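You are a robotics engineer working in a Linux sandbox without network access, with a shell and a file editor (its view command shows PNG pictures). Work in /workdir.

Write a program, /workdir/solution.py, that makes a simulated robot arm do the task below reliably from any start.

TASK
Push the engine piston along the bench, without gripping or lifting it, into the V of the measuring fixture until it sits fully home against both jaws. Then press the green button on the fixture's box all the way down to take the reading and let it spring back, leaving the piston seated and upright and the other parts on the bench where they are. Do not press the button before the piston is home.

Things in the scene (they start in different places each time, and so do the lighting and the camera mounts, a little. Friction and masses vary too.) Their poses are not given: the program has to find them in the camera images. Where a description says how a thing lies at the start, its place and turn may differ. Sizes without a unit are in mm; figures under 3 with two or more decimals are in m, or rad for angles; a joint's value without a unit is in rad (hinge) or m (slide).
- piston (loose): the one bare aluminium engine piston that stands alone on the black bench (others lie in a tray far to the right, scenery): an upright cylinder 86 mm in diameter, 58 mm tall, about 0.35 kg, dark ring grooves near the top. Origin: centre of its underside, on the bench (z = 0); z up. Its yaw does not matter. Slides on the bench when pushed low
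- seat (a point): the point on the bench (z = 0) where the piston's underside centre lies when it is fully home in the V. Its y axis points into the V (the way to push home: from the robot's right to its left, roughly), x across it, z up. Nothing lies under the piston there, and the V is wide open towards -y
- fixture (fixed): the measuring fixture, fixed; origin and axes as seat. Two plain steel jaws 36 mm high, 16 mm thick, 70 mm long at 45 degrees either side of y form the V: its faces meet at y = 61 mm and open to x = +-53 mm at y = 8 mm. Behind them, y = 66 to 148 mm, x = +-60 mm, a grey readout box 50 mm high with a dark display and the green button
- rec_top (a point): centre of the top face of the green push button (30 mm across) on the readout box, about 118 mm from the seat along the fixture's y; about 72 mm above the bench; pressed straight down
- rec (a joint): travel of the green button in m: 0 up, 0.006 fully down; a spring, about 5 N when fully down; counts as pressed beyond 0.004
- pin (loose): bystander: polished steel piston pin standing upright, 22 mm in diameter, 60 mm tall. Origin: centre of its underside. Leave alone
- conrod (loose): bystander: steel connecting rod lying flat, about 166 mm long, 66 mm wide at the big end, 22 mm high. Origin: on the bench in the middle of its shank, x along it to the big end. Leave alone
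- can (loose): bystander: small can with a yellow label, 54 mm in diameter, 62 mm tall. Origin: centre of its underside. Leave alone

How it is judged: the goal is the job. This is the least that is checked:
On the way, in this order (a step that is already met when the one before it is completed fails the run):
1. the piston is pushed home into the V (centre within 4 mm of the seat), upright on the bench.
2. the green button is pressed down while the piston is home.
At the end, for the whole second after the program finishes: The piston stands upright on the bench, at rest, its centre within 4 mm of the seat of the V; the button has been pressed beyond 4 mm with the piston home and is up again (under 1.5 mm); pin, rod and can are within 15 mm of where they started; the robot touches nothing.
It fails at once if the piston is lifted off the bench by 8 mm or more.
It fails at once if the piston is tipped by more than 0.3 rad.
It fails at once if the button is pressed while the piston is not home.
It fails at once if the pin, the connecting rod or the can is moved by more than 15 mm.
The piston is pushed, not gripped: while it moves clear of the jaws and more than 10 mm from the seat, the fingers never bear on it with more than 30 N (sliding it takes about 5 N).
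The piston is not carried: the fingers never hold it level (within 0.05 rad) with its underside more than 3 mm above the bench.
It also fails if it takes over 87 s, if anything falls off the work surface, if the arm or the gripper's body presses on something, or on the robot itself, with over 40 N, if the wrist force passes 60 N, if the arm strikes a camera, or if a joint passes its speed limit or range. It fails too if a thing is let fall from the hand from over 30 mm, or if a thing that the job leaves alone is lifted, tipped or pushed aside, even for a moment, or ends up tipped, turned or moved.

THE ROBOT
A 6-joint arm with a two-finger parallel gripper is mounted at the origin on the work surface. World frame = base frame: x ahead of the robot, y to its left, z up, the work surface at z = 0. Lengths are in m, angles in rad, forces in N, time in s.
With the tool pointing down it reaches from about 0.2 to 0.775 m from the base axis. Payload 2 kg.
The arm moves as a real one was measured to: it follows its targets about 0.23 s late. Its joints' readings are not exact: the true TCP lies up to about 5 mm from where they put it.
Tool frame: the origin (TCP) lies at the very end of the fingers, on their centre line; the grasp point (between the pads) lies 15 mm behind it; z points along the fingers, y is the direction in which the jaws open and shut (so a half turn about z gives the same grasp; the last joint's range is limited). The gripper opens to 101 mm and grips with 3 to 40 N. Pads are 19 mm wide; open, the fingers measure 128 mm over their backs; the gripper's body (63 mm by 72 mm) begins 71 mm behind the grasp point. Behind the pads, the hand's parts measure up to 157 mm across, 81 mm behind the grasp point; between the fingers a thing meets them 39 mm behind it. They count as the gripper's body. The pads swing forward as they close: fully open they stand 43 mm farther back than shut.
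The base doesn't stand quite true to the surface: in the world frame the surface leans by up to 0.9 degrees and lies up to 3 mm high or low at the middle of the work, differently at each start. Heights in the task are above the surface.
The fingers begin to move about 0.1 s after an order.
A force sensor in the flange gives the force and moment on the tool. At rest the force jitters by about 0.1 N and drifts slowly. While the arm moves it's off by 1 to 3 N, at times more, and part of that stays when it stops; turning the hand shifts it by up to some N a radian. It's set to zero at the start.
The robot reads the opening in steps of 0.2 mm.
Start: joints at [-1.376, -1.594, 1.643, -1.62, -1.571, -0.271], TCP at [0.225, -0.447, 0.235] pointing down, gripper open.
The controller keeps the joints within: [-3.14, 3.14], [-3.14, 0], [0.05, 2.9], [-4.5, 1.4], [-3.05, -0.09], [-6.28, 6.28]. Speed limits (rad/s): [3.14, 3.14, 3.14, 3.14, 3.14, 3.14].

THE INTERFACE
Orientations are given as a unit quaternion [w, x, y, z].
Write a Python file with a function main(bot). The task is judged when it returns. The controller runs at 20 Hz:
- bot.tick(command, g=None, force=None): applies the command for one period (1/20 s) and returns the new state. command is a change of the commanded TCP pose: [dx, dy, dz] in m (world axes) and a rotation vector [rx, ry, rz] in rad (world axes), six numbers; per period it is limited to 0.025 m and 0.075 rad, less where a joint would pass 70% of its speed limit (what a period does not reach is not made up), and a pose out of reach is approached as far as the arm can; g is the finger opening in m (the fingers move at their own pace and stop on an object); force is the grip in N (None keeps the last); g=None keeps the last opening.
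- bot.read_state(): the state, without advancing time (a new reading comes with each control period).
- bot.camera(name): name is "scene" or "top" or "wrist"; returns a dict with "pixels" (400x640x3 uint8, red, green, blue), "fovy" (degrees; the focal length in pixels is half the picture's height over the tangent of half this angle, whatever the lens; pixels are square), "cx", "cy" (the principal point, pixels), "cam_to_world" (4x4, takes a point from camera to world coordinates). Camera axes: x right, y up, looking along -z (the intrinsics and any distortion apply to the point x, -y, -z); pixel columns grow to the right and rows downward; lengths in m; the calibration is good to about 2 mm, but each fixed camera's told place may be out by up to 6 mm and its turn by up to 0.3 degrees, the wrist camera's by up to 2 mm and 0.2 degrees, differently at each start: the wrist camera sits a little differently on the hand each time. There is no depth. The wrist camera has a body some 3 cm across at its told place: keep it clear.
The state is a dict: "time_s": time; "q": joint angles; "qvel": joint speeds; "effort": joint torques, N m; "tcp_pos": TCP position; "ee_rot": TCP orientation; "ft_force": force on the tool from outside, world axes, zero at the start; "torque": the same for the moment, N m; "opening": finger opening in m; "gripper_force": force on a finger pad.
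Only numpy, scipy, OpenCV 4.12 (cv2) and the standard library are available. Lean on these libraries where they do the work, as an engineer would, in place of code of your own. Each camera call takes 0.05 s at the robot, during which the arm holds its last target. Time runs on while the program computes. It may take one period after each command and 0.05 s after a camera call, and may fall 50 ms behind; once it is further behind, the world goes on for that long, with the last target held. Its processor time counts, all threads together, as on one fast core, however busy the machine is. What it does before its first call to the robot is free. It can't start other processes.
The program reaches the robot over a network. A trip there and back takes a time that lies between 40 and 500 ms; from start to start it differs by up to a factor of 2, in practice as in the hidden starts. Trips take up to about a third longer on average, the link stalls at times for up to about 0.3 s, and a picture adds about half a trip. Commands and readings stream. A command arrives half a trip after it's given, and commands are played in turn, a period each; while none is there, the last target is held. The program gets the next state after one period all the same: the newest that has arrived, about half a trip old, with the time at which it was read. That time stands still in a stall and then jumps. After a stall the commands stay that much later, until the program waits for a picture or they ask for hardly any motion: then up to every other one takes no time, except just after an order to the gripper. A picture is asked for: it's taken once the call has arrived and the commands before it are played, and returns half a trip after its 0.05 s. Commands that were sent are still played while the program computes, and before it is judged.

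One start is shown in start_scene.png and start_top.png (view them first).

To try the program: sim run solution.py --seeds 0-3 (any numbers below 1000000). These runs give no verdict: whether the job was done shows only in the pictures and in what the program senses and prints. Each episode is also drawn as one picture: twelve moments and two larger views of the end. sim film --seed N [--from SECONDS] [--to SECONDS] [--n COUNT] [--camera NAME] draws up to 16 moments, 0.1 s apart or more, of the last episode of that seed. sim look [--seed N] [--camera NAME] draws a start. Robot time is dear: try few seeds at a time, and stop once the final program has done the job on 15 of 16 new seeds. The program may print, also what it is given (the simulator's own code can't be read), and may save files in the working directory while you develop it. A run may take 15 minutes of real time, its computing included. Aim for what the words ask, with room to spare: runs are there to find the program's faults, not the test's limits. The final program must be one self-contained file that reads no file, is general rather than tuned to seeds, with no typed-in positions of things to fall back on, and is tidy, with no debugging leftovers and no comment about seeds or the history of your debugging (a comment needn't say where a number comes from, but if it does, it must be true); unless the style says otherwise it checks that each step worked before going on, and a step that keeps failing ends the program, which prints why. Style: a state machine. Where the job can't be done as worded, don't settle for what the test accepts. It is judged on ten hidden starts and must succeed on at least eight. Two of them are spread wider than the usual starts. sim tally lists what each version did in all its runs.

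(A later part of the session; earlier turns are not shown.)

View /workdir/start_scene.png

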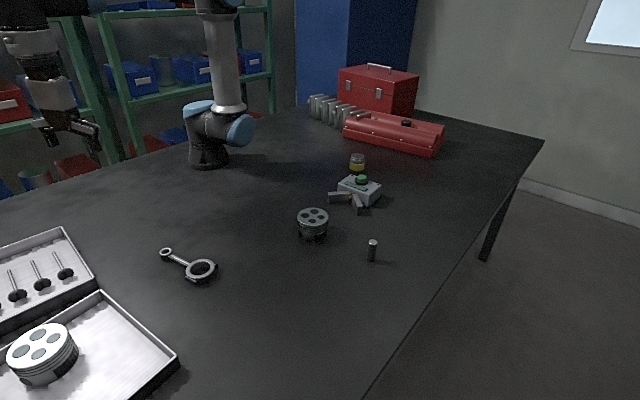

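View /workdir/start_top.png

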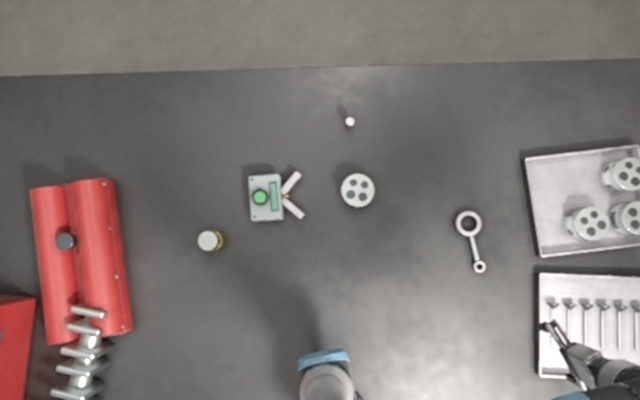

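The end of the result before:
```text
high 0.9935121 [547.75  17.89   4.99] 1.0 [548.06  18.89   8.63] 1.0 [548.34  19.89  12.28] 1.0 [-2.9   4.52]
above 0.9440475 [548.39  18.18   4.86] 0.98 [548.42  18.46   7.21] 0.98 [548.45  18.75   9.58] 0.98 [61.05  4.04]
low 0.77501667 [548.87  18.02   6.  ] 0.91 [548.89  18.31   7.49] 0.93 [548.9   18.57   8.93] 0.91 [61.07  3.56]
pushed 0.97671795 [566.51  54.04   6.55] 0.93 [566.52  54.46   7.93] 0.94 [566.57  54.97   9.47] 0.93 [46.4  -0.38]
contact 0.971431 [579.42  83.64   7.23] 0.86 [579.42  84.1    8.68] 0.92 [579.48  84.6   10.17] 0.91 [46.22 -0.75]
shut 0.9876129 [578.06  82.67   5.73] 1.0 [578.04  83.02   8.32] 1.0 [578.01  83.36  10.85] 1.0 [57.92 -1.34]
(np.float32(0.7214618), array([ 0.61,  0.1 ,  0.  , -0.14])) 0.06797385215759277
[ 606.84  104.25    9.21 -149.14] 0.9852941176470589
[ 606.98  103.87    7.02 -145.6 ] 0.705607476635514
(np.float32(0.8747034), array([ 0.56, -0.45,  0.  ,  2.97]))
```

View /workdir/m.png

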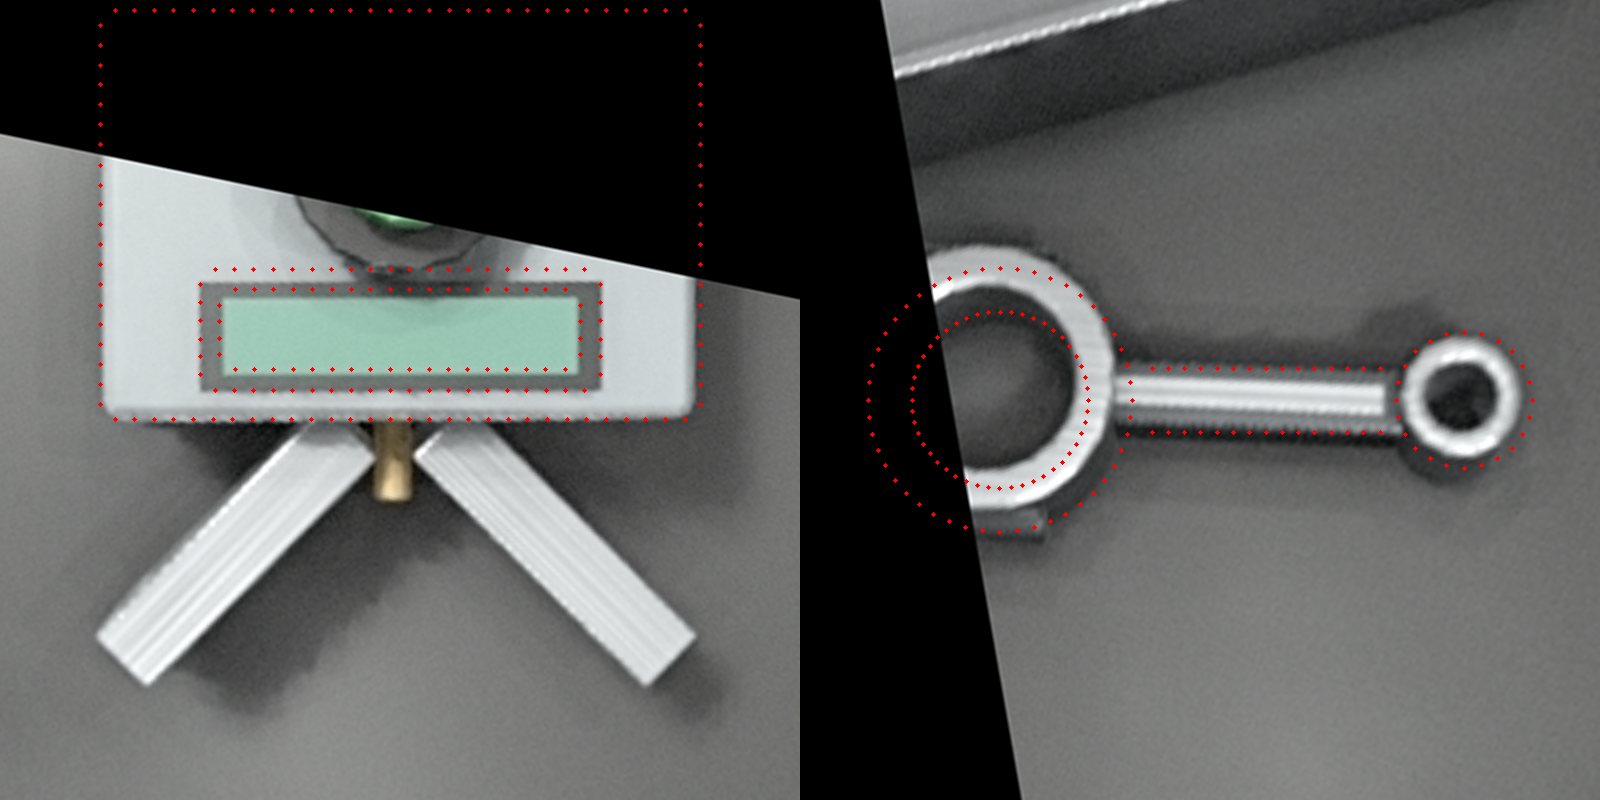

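```bash
cd /workdir; python3 - <<'E'
s=open('dev/part1.py').read()
s=s.replace("0.033, 0.022, 0.017, 0.116, 0.022","0.033, 0.023, 0.016, 0.117, 0.022")
s=s.replace("DISPLAY_H, DISPLAY_X, DISPLAY_Y, DISPLAY_RIM = 0.051, 0.040, (0.072, 0.096), 0.004","DISPLAY_H, DISPLAY_FRAME, DISPLAY_GLASS = 0.051, (0.040, 0.072, 0.094), (0.036, 0.075, 0.091)")
s=s.replace("BOX_H, BOX_X, BOX_Y = 0.050, 0.060, (0.066, 0.148)","BOX_H, BOX = 0.050, (0.060, 0.066, 0.148)  # rectangles: half width, near y, far y")
s=s.replace('''    (y0, y1), rim = DISPLAY_Y, DISPLAY_RIM
''','').replace('''rectangle(BOX_X, *BOX_Y, BOX_H),
                      rectangle(DISPLAY_X, y0, y1, DISPLAY_H, -1),
                      rectangle(DISPLAY_X - rim, y0 + rim, y1 - rim, DISPLAY_H)])''','''rectangle(*BOX, BOX_H),
                      rectangle(*DISPLAY_FRAME, DISPLAY_H, -1),
                      rectangle(*DISPLAY_GLASS, DISPLAY_H)])''')
s=s.replace("PISTON = circle(PISTON_R, PISTON_H, count=96)","PISTON = circle(PISTON_R - 0.0003, PISTON_H, count=96)  # the rim is chamfered")
s=s.replace("-0.008), (0.098, -0.008)","-0.006), (0.098, -0.006)").replace("0.008), (0.035, 0.008)","0.006), (0.035, 0.006)")
s=s.replace(" Rows from last_row on are ignored.","").replace("self.last_row","self.height").replace("channel[:self.height]","channel")
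s=s.replace("from collections import Counter, namedtuple","from collections import Counter")
s=s.replace('''

class StepFailed''','''
# The hand. It points down; its yaw is the way it pushes, and the camera is on that side.
CRADLE_OPENING, PAD_WIDTH, FINGER_THICK, GRIP = 0.040, 0.019, 0.013, 40.0
CRADLE_DEPTH = np.sqrt(PISTON_R ** 2 - (CRADLE_OPENING / 2) ** 2) + PAD_WIDTH / 2
STANDOFF = 0.007  # kept from the piston when lowering, turning and lifting the hand
PUSH_Z, HOVER_Z, INSPECT_Z = 0.008, 0.095, 0.230  # TCP above the bench
INSPECT_Y = 0.015  # TCP along the fixture's y for a view of piston, jaws and button
REACH = (0.22, 0.77)
PERIOD = 0.05

# The job.
MOUTH = 0.010  # the planned push ends this far before the seat; the rest is by feel
MIN_CLEARANCE, GOOD_CLEARANCE = 0.004, 0.030
SEAT_FORCE = 6.0
BOTTOM_FORCE = 9.0  # well over the button's spring: only its end stop gives this
HOME_TOLERANCE = 0.002
MAX_TRIES, TIME_LIMIT = 3, 82.0


class StepFailed''')
s+='''

def find_fixture(view):
    """The green disc within reach that has the fixture's outline around it."""
    yaws = np.radians(np.arange(-180, 180, 4.0))
    around_button = FIXTURE - [0, BUTTON_Y, 0, 0, 0]
    for _, button in view.search(BUTTON, np.zeros(4), REACH[1] + BUTTON_Y, green=True,
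                                 cell=0.003)[:4]:
        for score, pose in view.search(around_button, button, 0.006, yaws, cell=0.003)[:1]:
            if score > 0.4:
                pose[:2] = to_world(pose, [0, -BUTTON_Y])
                return view.fit(FIXTURE, pose, [0, 1, 3])[0]
    return None


def find_parts(view):
    """Poses of the parts that a fixed camera can make out, by name."""
    fixture = find_fixture(view)
    if fixture is None:
        return {}
    found = {"fixture": fixture}
    taken = list(fixture_discs(fixture))

    def candidates(outline, least):
        return [pose for score, pose in view.search(outline, fixture, 0.65) if score > least
                and all(np.hypot(*(pose[:2] - disc[:2])) > disc[2] + 0.005 for disc in taken)]

    def keep(name, poses):
        if poses:
            found[name] = poses[0]
            taken.extend(part_discs(name, poses[0]))

    keep("piston", sorted(candidates(PISTON, 0.7),
                          key=lambda pose: np.linalg.norm(pose[:2] - fixture[:2])))
    yaws = np.radians(np.arange(-180, 180, 3.0))
    keep("rod", [pose for big_end in candidates(ROD_BIG_END, 0.45)[:3]
                 for score, pose in view.search(ROD_REST, big_end, 0.002, yaws)[:1]
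                 if score > 0.45])
    keep("can", candidates(CAN, 0.6))
    keep("pin", candidates(PIN, 0.6))
    return found


# ---------------------------------------------------------------------------- planning
# Obstacles and the things that move among them are discs. An obstacle is
# (x, y, radius, height); a mover is (x, y, radius, underside), seen from the piston's
# centre with x the way of the push.

def part_discs(name, pose):
    discs = {"piston": [(0, PISTON_R, PISTON_H)], "pin": [(0, PIN_R, PIN_H)],
             "can": [(0, CAN_R, CAN_H)],
             "rod": [(0, ROD_BIG_R + 0.005, ROD_H), (ROD_CENTRES, ROD_SMALL_R + 0.002, ROD_H)]
             + [(x, 0.014, ROD_H) for x in (0.045, 0.065, 0.085)]}[name]
    return np.array([[*to_world(pose, [x, 0]), radius, height] for x, radius, height in discs])


def fixture_discs(pose):
    jaws = [(*to_world(pose, jaw_point(along, JAW_THICK / 2) * [side, 1]), 0.010, JAW_H)
            for along in np.linspace(0.021, JAW_TO - 0.006, 5) for side in (-1, 1)]
    box = [(*to_world(pose, [x, y]), 0.029, BUTTON_H)
           for x in (-0.04, 0, 0.04) for y in (BOX[1] + 0.02, BOX[2] - 0.02)]
    return np.array(jaws + box)


PISTON_DISC = np.array([[0, 0, PISTON_R, 0]])
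HAND_DISCS = np.array(
    [(x - CRADLE_DEPTH - STANDOFF, side * (CRADLE_OPENING / 2 + y), radius, underside)
     for side in (-1, 1) for x, y, radius, underside in
     [(-0.005, FINGER_THICK / 2, 0.008, 0), (0.005, FINGER_THICK / 2, 0.008, 0),  # finger
      (0, 0.014, 0.017, 0.040)]])  # knuckle
ALL_DISCS = np.vstack([PISTON_DISC, HAND_DISCS])


def clearance(movers, obstacles, start, heading, length):
    """Least gap to the obstacles over straight pushes; the last three broadcast."""
    offset = obstacles[:, :2] - np.asarray(start)[..., None, :]
    heading, length = np.asarray(heading)[..., None], np.asarray(length)[..., None]
    along = offset[..., 0] * np.cos(heading) + offset[..., 1] * np.sin(heading)
    across = offset[..., 1] * np.cos(heading) - offset[..., 0] * np.sin(heading)
    least = np.inf
    for x, y, radius, underside in movers:
        gap = np.hypot(along - np.clip(along, x, x + length), across - y) - radius - obstacles[:, 2]
        least = np.minimum(least, np.where(obstacles[:, 3] > underside, gap, np.inf).min(axis=-1))
    return least


def bearing(start, end):
    way = end - start
    return np.arctan2(way[..., 1], way[..., 0]), np.linalg.norm(way, axis=-1)


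def plan_route(piston, fixture, bystanders):
    """Waypoints of the piston: at most one detour, a gate on the V's axis, the V's mouth."""
    obstacles = np.vstack([bystanders, fixture_discs(fixture)])
    least = min(MIN_CLEARANCE, clearance(PISTON_DISC, obstacles, piston, 0, 0) - 0.001)
    axis = fixture[3] + np.pi / 2

    def leg_cost(start, end, discs):
        heading, length = bearing(start, end)
        gap = clearance(ALL_DISCS, discs, start, heading, length)
        cost = 0.08 + length + 0.05 * np.abs(wrapped(heading - axis))
        cost = cost + np.clip(1 - gap / GOOD_CLEARANCE, 0, None) ** 2
        possible = (gap > least) & (length > 0.008)
        for point in (start, end):
            radius = np.linalg.norm(point - (CRADLE_DEPTH + STANDOFF) * unit(heading), axis=-1)
            possible &= (radius > REACH[0]) & (radius < REACH[1])
        return np.where(possible, cost, np.inf)

    mouth = to_world(fixture, [0, -MOUTH])
    gates = to_world(fixture, [(0, -y) for y in (0.02, 0.035, 0.05, 0.075, 0.1)])
    steps = np.arange(-0.2, 0.201, 0.01)
    detours = (piston + mouth) / 2 + np.stack(np.meshgrid(steps, steps), axis=-1).reshape(-1, 2)
    from_gate = leg_cost(gates, mouth, bystanders)
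    by_gate = leg_cost(piston, gates, obstacles) + from_gate
    by_detour = (leg_cost(piston, detours, obstacles)[:, None]
                 + leg_cost(detours[:, None], gates, obstacles) + from_gate)
    detour, gate = np.unravel_index(by_detour.argmin(), by_detour.shape)
    routes = [(by_gate.min(), [gates[by_gate.argmin()], mouth]),
              (by_detour.min(), [detours[detour], gates[gate], mouth])]
    if abs(wrapped(bearing(piston, mouth)[0] - axis)) < 0.2:
        routes.append((leg_cost(piston, mouth, bystanders), [mouth]))
    cost, route = min(routes, key=lambda option: option[0])
    if not np.isfinite(cost):
        raise StepFailed("there is no way into the V that clears the other parts")
    return route


# ------------------------------------------------------------------------------ motion

class Arm:
    """Keeps the commanded pose (x, y, z, yaw) of the downward hand and moves it."""

    def __init__(self, bot):
        self.bot = bot
        self.state = bot.read_state()
        self.target = self.pose()

    def pose(self):
        ahead = Rotation.from_quat(np.roll(self.state["ee_rot"], -1)).apply([1, 0, 0])
        return np.r_[self.state["tcp_pos"], np.arctan2(ahead[1], ahead[0])]

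    def step(self, target, **gripper):
        dx, dy, dz, turn = target - self.target
        self.state = self.bot.tick([dx, dy, dz, 0.0, 0.0, turn], **gripper)
        self.target = np.array(target)

    def set_opening(self, opening):
        self.step(self.target, g=opening, force=GRIP)

    def follow(self, path, duration, guard=np.inf):
        """Run along path(0..1) with a soft start and stop; give up on meeting a force."""
        rest = self.state["ft_force"]
        for t in np.linspace(0, 1, int(duration / PERIOD) + 2)[1:]:
            self.step(path(t * t * (3 - 2 * t)))
            if np.linalg.norm(self.state["ft_force"] - rest) > guard:
                self.move(self.state["tcp_pos"], speed=0.3)
                raise StepFailed("the hand met something unexpected")

    def move(self, position, yaw=None, speed=0.2, guard=np.inf):
        start = self.target
        way = np.r_[position, start[3] if yaw is None else yaw] - start
        duration = 0.25 + max(np.linalg.norm(way[:3]) / speed, abs(way[3]) / 0.9)
        self.follow(lambda share: start + share * way, duration, guard)

    def settle(self, free=True):
        """Wait until the arm has caught up with its commands, or is at rest against a load."""
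        since, anchor = self.state["time_s"], self.pose()
        for _ in range(int(4 / PERIOD)):
            self.step(self.target)
            error = self.pose() - self.target
            if free and np.linalg.norm(error[:3]) < 0.0006 and abs(wrapped(error[3])) < 0.004:
                return
            if np.linalg.norm(self.pose()[:3] - anchor[:3]) > 0.0001:
                since, anchor = self.state["time_s"], self.pose()
            elif self.state["time_s"] - since > (1.2 if free else 0.4):
                if not free or np.linalg.norm(error[:3]) < 0.002:
                    return
                break
        raise StepFailed("the arm did not reach its target")

    def force(self):
        """Mean of a few readings at rest."""
        readings = []
        for _ in range(4):
            self.step(self.target)
            readings.append(self.state["ft_force"])
        return np.mean(readings, axis=0)

    def creep(self, direction, travel, rest, limit, lead):
        """Advance until the push holds at limit; returns the force on the hand.

        The command never leads the reported position by much more than lead, which
        bounds the force however late the readings are.
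        """
        start, deadline = self.target, self.state["time_s"] + 15
        while self.state["time_s"] < deadline:
            push = (rest - self.state["ft_force"]) @ direction
            if push > limit:
                self.settle(free=False)
                load = self.force() - rest
                if -load @ direction > limit - 1:
                    return load
            elif (self.state["tcp_pos"] - start[:3]) @ direction > travel:
                break
            ahead = (self.target[:3] - self.state["tcp_pos"]) @ direction
            advance = np.clip(lead + max(push, 0) / 15000 - ahead, 0, 0.004 * PERIOD)
            self.step(self.target + np.r_[advance * direction, 0])
        raise StepFailed("no firm contact where it was expected")

    def look(self, camera):
        shot = self.bot.camera(camera)
        self.state = self.bot.read_state()
        return View(shot)


# ----------------------------------------------------------------------- state machine

class Job:
    """Each state is a method that does a step, checks it and returns the next state."""

    def __init__(self, bot):
        self.arm = Arm(bot)
        self.fixture = self.piston = self.button = None
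        self.bystanders = None
        self.registered = False  # whether the bystanders are in the wrist camera's frame
        self.cradle = np.array([CRADLE_DEPTH, 0.0])  # the pushed piston, seen from the hand
        self.route = []

    def run(self):
        retry_from = {self.plan: self.find_piston, self.place_hand: self.find_piston,
                      self.push: self.find_piston, self.seat: self.find_piston,
                      self.check_home: self.find_piston, self.press: self.check_home}
        failures = Counter()
        state = self.survey
        while state is not None:
            if self.arm.state["time_s"] > TIME_LIMIT:
                return self.give_up(f"out of time before {state.__name__}")
            try:
                state = state()
            except StepFailed as failure:
                print(f"{state.__name__} failed: {failure}")
                failures[state] += 1
                if failures[state] >= MAX_TRIES:
                    return self.give_up(f"{state.__name__} keeps failing: {failure}")
                state = retry_from.get(state, state)
        print("Done: the piston is home and the reading is taken.")

    def give_up(self, reason):
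        print(f"Stopped: {reason}")
        if self.fixture is not None:
            self.lift()

    # Helpers.

    @property
    def axis(self):
        return self.fixture[3] + np.pi / 2

    def hand_yaw(self, heading):
        """The turn of a heading nearest the V's axis, so that the wrist never winds up."""
        return self.axis + wrapped(heading - self.axis)

    def behind_piston(self, yaw, height):
        offset = turned(self.cradle + [STANDOFF, 0], yaw)
        return np.r_[self.piston[:2] - offset, self.piston[2] + height]

    def is_low(self):
        return self.arm.target[2] < self.fixture[2] + BOX_H

    def lift(self):
        """Bring the hand above all parts, drawing it off the piston first."""
        arm = self.arm
        if self.is_low():
            arm.move(arm.target[:3] - np.r_[STANDOFF * unit(arm.target[3]), 0], speed=0.02)
        height = max(self.fixture[2], self.piston[2]) + HOVER_Z
        if arm.target[2] < height - 0.005:
            arm.move(np.r_[arm.target[:2], height], speed=0.12)

    def inspect_fixture(self):
        self.lift()
        self.arm.set_opening(CRADLE_OPENING)
        self.arm.move(np.r_[to_world(self.fixture, [0, INSPECT_Y]), self.fixture[2] + INSPECT_Z],
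                      self.axis)
        self.arm.settle()
        view = self.arm.look("wrist")
        yaws = self.fixture[3] + np.radians(np.arange(-6, 7, 2.0))
        self.fixture = self.measure(view, "fixture", FIXTURE, self.fixture, [0, 1, 2, 3], yaws)
        return view

    @staticmethod
    def measure(view, name, outline, guess, free, yaws=(0.0,), green=False):
        for _, pose in view.search(outline, guess, 0.035, yaws, green)[:2]:
            pose, agreement = view.fit(outline, pose, free, green)
            if agreement > 0.55 and abs(pose[2] - guess[2]) < 0.02:
                return pose
        raise StepFailed(f"the wrist camera cannot make out the {name}")

    def piston_error(self, view):
        guess = np.r_[self.piston[:2], self.fixture[2], 0]
        self.piston = self.measure(view, "piston", PISTON, guess, [0, 1])
        return np.linalg.norm(self.piston[:2] - self.fixture[:2])

    # States.

    def survey(self):
        """Find all parts from above; the scene camera fills in what glare hides."""
        names = ("fixture", "piston", "pin", "rod", "can")
        parts = find_parts(self.arm.look("top"))
        if len(parts) < len(names):
            others = find_parts(self.arm.look("scene"))
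            shift = parts["fixture"] - others["fixture"] if parts and others else np.zeros(4)
            parts = {name: pose + shift * [1, 1, 0, 0] for name, pose in others.items()} | parts
        missing = [name for name in names if name not in parts]
        if missing:
            raise StepFailed("cannot find: " + ", ".join(missing))
        self.fixture, self.piston = parts["fixture"], parts["piston"]
        self.bystanders = np.vstack([part_discs(name, parts[name]) for name in names[2:]])
        return self.find_fixture

    def find_fixture(self):
        rough = self.fixture
        self.inspect_fixture()
        self.piston[:3] += self.fixture[:3] - rough[:3]
        self.bystanders[:, :2] += self.fixture[:2] - rough[:2]
        return self.find_piston

    def find_piston(self):
        self.lift()
        route = plan_route(self.piston[:2], self.fixture, self.bystanders) if self.far() else []
        yaw = self.heading(route)
        self.arm.move(self.behind_piston(yaw, HOVER_Z), yaw)
        self.arm.settle()
        rough = self.piston
        self.piston = self.measure(self.arm.look("wrist"), "piston", PISTON, rough, [0, 1, 2])
        if not self.registered:
            self.bystanders[:, :2] += self.piston[:2] - rough[:2]
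            self.registered = True
        return self.plan

    def far(self):
        return np.linalg.norm(self.piston[:2] - self.fixture[:2]) > 2 * MOUTH

    def heading(self, route):
        return self.hand_yaw(bearing(self.piston[:2], route[0])[0]) if route else self.axis

    def plan(self):
        self.route = plan_route(self.piston[:2], self.fixture, self.bystanders) if self.far() else []
        return self.place_hand

    def place_hand(self):
        """Get behind the piston: around it on the bench if there is room, else from above."""
        arm = self.arm
        start, yaw = arm.target[3], self.heading(self.route)
        obstacles = np.vstack([self.bystanders, fixture_discs(self.fixture)])
        room = clearance(HAND_DISCS, obstacles, self.piston[:2], np.linspace(start, yaw, 20), 0)
        if self.is_low() and room.min() > 0.012:
            def arc(share):
                angle = start + share * (yaw - start)
                return np.r_[self.behind_piston(angle, PUSH_Z), angle]

            arm.move(arc(0)[:3], speed=0.03)
            arm.follow(arc, 0.3 + abs(yaw - start) / 0.7, guard=20)
        else:
            self.lift()
            arm.move(self.behind_piston(yaw, HOVER_Z), yaw)
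            arm.settle()
            arm.move(self.behind_piston(yaw, PUSH_Z), speed=0.06, guard=12)
        arm.settle()
        return self.push if self.route else self.seat

    def push(self):
        """Push one leg and see that the piston came along."""
        arm, goal = self.arm, self.route.pop(0)
        left = [np.linalg.norm(point - self.fixture[:2]) for point in (goal, self.piston[:2])]
        bench = np.interp(left[0], [0, left[1]], [self.fixture[2], self.piston[2]])
        arm.move(np.r_[goal - turned(self.cradle, arm.target[3]), bench + PUSH_Z],
                 speed=0.045, guard=12)
        arm.settle()
        self.piston = np.r_[goal, bench, 0]
        self.piston = self.measure(arm.look("wrist"), "piston", PISTON, self.piston, [0, 1, 2])
        cradle = to_local(arm.pose(), self.piston[:2])
        if np.linalg.norm(cradle - [CRADLE_DEPTH, 0]) > 0.006:
            raise StepFailed("the piston slipped out of the cradle")
        self.cradle = cradle
        return self.place_hand if self.route else self.seat

    def seat(self):
        """Push home by feel, giving way sideways until both jaws bear."""
        arm = self.arm
        inward, sideways = np.r_[unit(self.axis), 0], np.r_[unit(self.fixture[3]), 0]
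        off_axis = to_local(self.fixture, to_world(arm.target, self.cradle))[0]
        arm.move(arm.target[:3] - off_axis * sideways, speed=0.01)
        arm.settle()
        rest = arm.force()
        for _ in range(4):
            load = arm.creep(inward, 2 * MOUTH + STANDOFF + 0.005, rest, SEAT_FORCE, lead=0.0025)
            if abs(load @ sideways) < 0.3 * abs(load @ inward):
                break
            arm.move(arm.target[:3] + sideways * (load @ sideways) / 6000, speed=0.01)
            arm.settle(free=False)
        self.piston[:2] = to_world(arm.pose(), self.cradle)
        return self.check_home

    def check_home(self):
        view = self.inspect_fixture()
        error = self.piston_error(view)
        if error > HOME_TOLERANCE:
            raise StepFailed(f"the piston is {error * 1000:.1f} mm from the seat")
        guess = np.r_[to_world(self.fixture, [0, BUTTON_Y]), self.fixture[2], 0]
        self.button = self.measure(view, "button", BUTTON, guess, [0, 1], green=True)
        print(f"The piston is home, {error * 1000:.1f} mm from the seat.")
        return self.press

    def press(self):
        """Press with shut fingers until the button meets its stop, and let it go."""
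        arm = self.arm
        top = self.button[:3] + [0, 0, BUTTON_H]
        arm.set_opening(0.0)
        arm.move(top + [0, 0, 0.025], speed=0.15)
        arm.move(top + [0, 0, 0.005], speed=0.04)
        arm.settle()
        if arm.state["opening"] > 0.003:
            raise StepFailed("the fingers did not shut")
        load = arm.creep(np.array([0, 0, -1.0]), 0.022, arm.force(), BOTTOM_FORCE, lead=0.0012)
        depth = top[2] - arm.state["tcp_pos"][2]
        arm.move(top + [0, 0, 0.005], speed=0.02)
        if depth < BUTTON_TRAVEL - 0.004:
            raise StepFailed("the fingers were stopped before the button was down")
        print(f"The button is at its stop, pressed with {load[2]:.0f} N.")
        return self.check_result

    def check_result(self):
        before = self.fixture
        view = self.inspect_fixture()
        guess = np.r_[to_world(self.fixture, to_local(before, self.button[:2])), self.fixture[2], 0]
        pose, agreement = view.fit(BUTTON, guess, [2], green=True)
        if agreement < 0.5 or guess[2] - pose[2] > BUTTON_TRAVEL * 2 / 3:
            raise StepFailed("the button is not seen to be up again")
        error = self.piston_error(view)
        if error > HOME_TOLERANCE + 0.001:
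            raise StepFailed(f"the piston is now {error * 1000:.1f} mm from the seat")
        return None


def main(bot):
    Job(bot).run()
'''
open('solution.py','w').write(s)
E
cat > dev/a3.py <<'E'
import sys;sys.path.insert(0,'.')
from solution import *
import pickle,time,glob
np.set_printoptions(precision=2,suppress=True,linewidth=200)
c0=pickle.load(open(sorted(glob.glob('dev/p0_*'))[0],'rb'))['top']
c0['cam_to_world'][2,3]=1.22
ims=[]
for i in range(int(sys.argv[1]),int(sys.argv[2])):
    im=cv2.imread(f'dev/looks/top_{i}.png');v=View(dict(c0,pixels=im[...,::-1]))
    t=time.process_time();P=find_parts(v);t=time.process_time()-t
    o=[]
    if P:
      for n,ol in (('piston',PISTON),('rod',ROD_BIG_END),('can',CAN),('pin',PIN)):
        H=v.search(ol,P['fixture'],.65)
        me=[s for s,p in H if n in P and np.linalg.norm(p[:2]-P[n][:2])<.01];ot=[s for s,p in H if not(n in P and np.linalg.norm(p[:2]-P[n][:2])<.01)]
        o.append(f"{n} {me[0] if me else 0:.2f}/{ot[0]:.2f}")
    im=cv2.resize(im,None,fx=1.3,fy=1.3)
    def pt(xy,z): return tuple((v.project(np.r_[xy,z])*1.3).round().astype(int))
    for n in P:
        for d in (fixture_discs(P[n]) if n=='fixture' else part_discs(n,P[n])): cv2.circle(im,pt(d[:2],d[3]),int(d[2]/.00203),{'pin':(0,0,255),'can':(0,255,255)}.get(n,(255,100,0)),1)
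    if len(P)==5:
        B=np.vstack([part_discs(n,P[n]) for n in('pin','rod','can')]);t2=time.process_time()
        try:
            r=[P['piston'][:2]]+plan_route(P['piston'][:2],P['fixture'],B)
            o.append(f"plan {time.process_time()-t2:.2f}s gaps "+str([int(1e3*clearance(ALL_DISCS,B,a,*bearing(a,b))) for a,b in zip(r,r[1:])]))
            for a,b in zip(r,r[1:]): cv2.line(im,pt(a,.05),pt(b,.05),(0,255,0),2)
        except StepFailed as e:o.append(str(e))
    print(i,len(P),f'{t:.2f}s',*o)
    im=im[110:390,200:690].copy();cv2.putText(im,str(i),(5,20),0,.7,(0,0,255),2);ims.append(im)
cv2.imwrite('m.png',np.vstack([np.hstack(ims[i:i+4]) for i in range(0,len(ims)-3,4)]))
E
python3 dev/a3.py 0 32; cp m.png m2.png; python3 dev/a3.py 32 60
```

View /workdir/m2.png

View /workdir/m.png

```text
0 5 0.63s piston 0.99/0.63 rod 0.98/0.44 can 0.98/0.68 pin 0.97/0.85 plan 0.03s gaps [133, 126]
1 5 0.62s piston 0.99/0.59 rod 0.98/0.44 can 0.98/0.69 pin 0.98/0.84 plan 0.03s gaps [45, 173]
2 5 0.99s piston 0.99/0.56 rod 0.97/0.49 can 0.98/0.71 pin 0.97/0.89 plan 0.03s gaps [165]
3 5 0.61s piston 0.99/0.57 rod 0.98/0.40 can 0.98/0.73 pin 0.97/0.88 plan 0.03s gaps [168]
4 5 0.61s piston 0.99/0.56 rod 0.98/0.42 can 0.97/0.69 pin 0.98/0.86 plan 0.03s gaps [93, 199]
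5 5 0.62s piston 0.99/0.60 rod 0.96/0.44 can 0.98/0.63 pin 0.98/0.87 plan 0.03s gaps [74]
6 5 0.62s piston 0.99/0.56 rod 0.98/0.36 can 0.98/0.71 pin 0.98/0.85 plan 0.03s gaps [54, 138]
7 5 0.99s piston 0.98/0.56 rod 0.98/0.52 can 0.98/0.72 pin 0.98/0.88 plan 0.03s gaps [171]
8 5 0.98s piston 0.99/0.52 rod 0.99/0.54 can 0.98/0.71 pin 0.98/0.84 plan 0.03s gaps [135, 121]
9 5 0.79s piston 0.99/0.60 rod 0.98/0.46 can 0.97/0.64 pin 0.98/0.87 plan 0.03s gaps [22]
10 5 0.61s piston 0.99/0.58 rod 0.96/0.44 can 0.98/0.61 pin 0.98/0.86 plan 0.03s gaps [35, 183]
11 5 0.61s piston 0.99/0.49 rod 0.98/0.42 can 0.96/0.72 pin 0.99/0.90 plan 0.03s gaps [142, 119]
12 5 0.79s piston 0.99/0.59 rod 0.98/0.61 can 0.98/0.75 pin 0.97/0.81 plan 0.03s gaps [142, 245]
13 5 0.98s piston 0.99/0.55 rod 0.98/0.46 can 0.96/0.66 pin 0.98/0.89 plan 0.03s gaps [105]
14 5 0.62s piston 0.99/0.85 rod 0.99/0.42 can 0.98/0.65 pin 0.99/0.85 plan 0.03s gaps [106, 200]
15 5 0.80s piston 0.98/0.57 rod 0.98/0.46 can 0.97/0.71 pin 0.98/0.88 plan 0.03s gaps [81, 93]
16 5 0.80s piston 0.99/0.53 rod 0.98/0.48 can 0.93/0.65 pin 0.97/0.81 plan 0.03s gaps [27, 62, 148]
17 5 0.61s piston 0.98/0.56 rod 0.98/0.42 can 0.97/0.64 pin 0.97/0.86 plan 0.03s gaps [107]
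18 5 0.82s piston 0.99/0.57 rod 0.98/0.47 can 0.95/0.65 pin 0.98/0.83 plan 0.03s gaps [153, 214]
19 5 1.02s piston 0.99/0.58 rod 0.97/0.58 can 0.97/0.70 pin 0.97/0.84 plan 0.03s gaps [58]
20 5 1.04s piston 0.99/0.53 rod 0.98/0.46 can 0.97/0.76 pin 0.98/0.91 plan 0.03s gaps [146, 185]
21 5 0.87s piston 0.98/0.59 rod 0.98/0.46 can 0.98/0.73 pin 0.99/0.85 plan 0.03s gaps [140]
22 5 1.07s piston 0.98/0.54 rod 0.98/0.53 can 0.98/0.76 pin 0.98/0.84 plan 0.03s gaps [108, 70]
23 5 0.85s piston 0.98/0.54 rod 0.98/0.53 can 0.98/0.74 pin 0.98/0.87 plan 0.03s gaps [32, 137]
24 5 0.84s piston 0.99/0.58 rod 0.96/0.47 can 0.98/0.73 pin 0.98/0.87 plan 0.03s gaps [210]
25 5 0.86s piston 0.99/0.51 rod 0.98/0.46 can 0.97/0.72 pin 0.98/0.87 plan 0.03s gaps [102, 252]
26 5 0.66s piston 0.99/0.90 rod 0.98/0.44 can 0.97/0.68 pin 0.98/0.89 plan 0.03s gaps [148, 127]
27 5 0.66s piston 0.99/0.75 rod 0.98/0.38 can 0.98/0.60 pin 0.98/0.86 plan 0.03s gaps [97, 74]
28 5 0.65s piston 0.99/0.52 rod 0.98/0.43 can 0.98/0.71 pin 0.98/0.88 plan 0.03s gaps [217, 208]
29 5 0.66s piston 0.99/0.57 rod 0.97/0.43 can 0.99/0.77 pin 0.98/0.84 plan 0.03s gaps [92, 196]
30 5 0.86s piston 0.98/0.62 rod 0.98/0.56 can 0.97/0.69 pin 0.98/0.84 plan 0.03s gaps [176, 211]
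31 5 1.05s piston 0.99/0.50 rod 0.97/0.52 can 0.97/0.77 pin 0.99/0.84 plan 0.03s gaps [63]
32 5 0.85s piston 0.99/0.57 rod 0.96/0.46 can 0.75/0.68 pin 0.98/0.83 plan 0.03s gaps [62]
33 5 0.65s piston 0.99/0.56 rod 0.98/0.44 can 0.99/0.74 pin 0.98/0.83 plan 0.03s gaps [59]
34 5 0.87s piston 0.99/0.54 rod 0.98/0.48 can 0.98/0.73 pin 0.98/0.88 plan 0.03s gaps [126]
35 5 0.66s piston 0.98/0.53 rod 0.98/0.44 can 0.98/0.69 pin 0.98/0.81 plan 0.03s gaps [82]
36 5 0.64s piston 0.99/0.53 rod 0.98/0.42 can 0.98/0.72 pin 0.98/0.83 plan 0.03s gaps [66, 150]
37 5 0.63s piston 0.99/0.60 rod 0.98/0.44 can 0.94/0.68 pin 0.97/0.80 plan 0.03s gaps [34, 156]
38 5 0.62s piston 0.99/0.53 rod 0.98/0.41 can 0.98/0.73 pin 0.98/0.85 plan 0.03s gaps [139]
39 5 0.79s piston 0.99/0.57 rod 0.98/0.49 can 0.97/0.77 pin 0.98/0.87 plan 0.03s gaps [99, 226]
40 5 0.63s piston 0.99/0.60 rod 0.98/0.43 can 0.90/0.59 pin 0.98/0.85 plan 0.03s gaps [168, 176]
41 5 0.63s piston 0.96/0.54 rod 0.98/0.40 can 0.98/0.76 pin 0.97/0.83 plan 0.03s gaps [33, 44]
42 5 0.63s piston 0.98/0.51 rod 0.98/0.41 can 0.98/0.61 pin 0.97/0.81 plan 0.03s gaps [136, 232]
43 5 0.62s piston 0.99/0.56 rod 0.99/0.43 can 0.99/0.73 pin 0.98/0.85 plan 0.03s gaps [56]
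44 5 1.00s piston 0.99/0.55 rod 0.97/0.50 can 0.98/0.75 pin 0.98/0.86 plan 0.03s gaps [192, 157]
45 5 0.62s piston 0.96/0.53 rod 0.98/0.40 can 0.97/0.69 pin 0.98/0.79 plan 0.03s gaps [122, 289]
46 5 0.63s piston 0.99/0.93 rod 0.98/0.40 can 0.97/0.63 pin 0.98/0.86 plan 0.03s gaps [44]
47 5 0.80s piston 0.98/0.55 rod 0.98/0.48 can 0.98/0.75 pin 0.98/0.87 plan 0.03s gaps [27, 33, 192]
48 5 0.62s piston 0.99/0.56 rod 0.97/0.37 can 0.98/0.71 pin 0.98/0.86 plan 0.03s gaps [192, 269]
49 5 0.62s piston 0.99/0.51 rod 0.98/0.44 can 0.98/0.75 pin 0.98/0.85 plan 0.03s gaps [40, 172]
50 5 0.80s piston 0.98/0.64 rod 0.99/0.46 can 0.97/0.67 pin 0.98/0.81 plan 0.03s gaps [54, 44]
51 5 0.63s piston 0.99/0.62 rod 0.97/0.38 can 0.98/0.66 pin 0.97/0.83 plan 0.03s gaps [26]
52 5 0.63s piston 0.98/0.55 rod 0.98/0.41 can 0.94/0.70 pin 0.97/0.85 plan 0.04s gaps [92, 82]
53 5 0.81s piston 0.99/0.57 rod 0.95/0.54 can 0.97/0.71 pin 0.97/0.84 plan 0.03s gaps [176]
54 5 0.62s piston 0.99/0.59 rod 0.97/0.41 can 0.97/0.70 pin 0.98/0.84 plan 0.03s gaps [132, 128]
55 5 0.61s piston 0.99/0.60 rod 0.97/0.43 can 0.98/0.65 pin 0.98/0.89 plan 0.03s gaps [112, 140]
56 5 0.62s piston 0.99/0.59 rod 0.98/0.44 can 0.98/0.65 pin 0.98/0.89 plan 0.03s gaps [114, 126]
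57 5 0.62s piston 0.98/0.61 rod 0.98/0.41 can 0.98/0.68 pin 0.98/0.85 plan 0.03s gaps [30, 35, 108]
58 5 0.62s piston 0.98/0.57 rod 0.98/0.40 can 0.97/0.68 pin 0.98/0.86 plan 0.03s gaps [97, 252]
59 5 0.99s piston 0.99/0.53 rod 0.97/0.47 can 0.99/0.73 pin 0.98/0.81 plan 0.03s gaps [38, 111]
```

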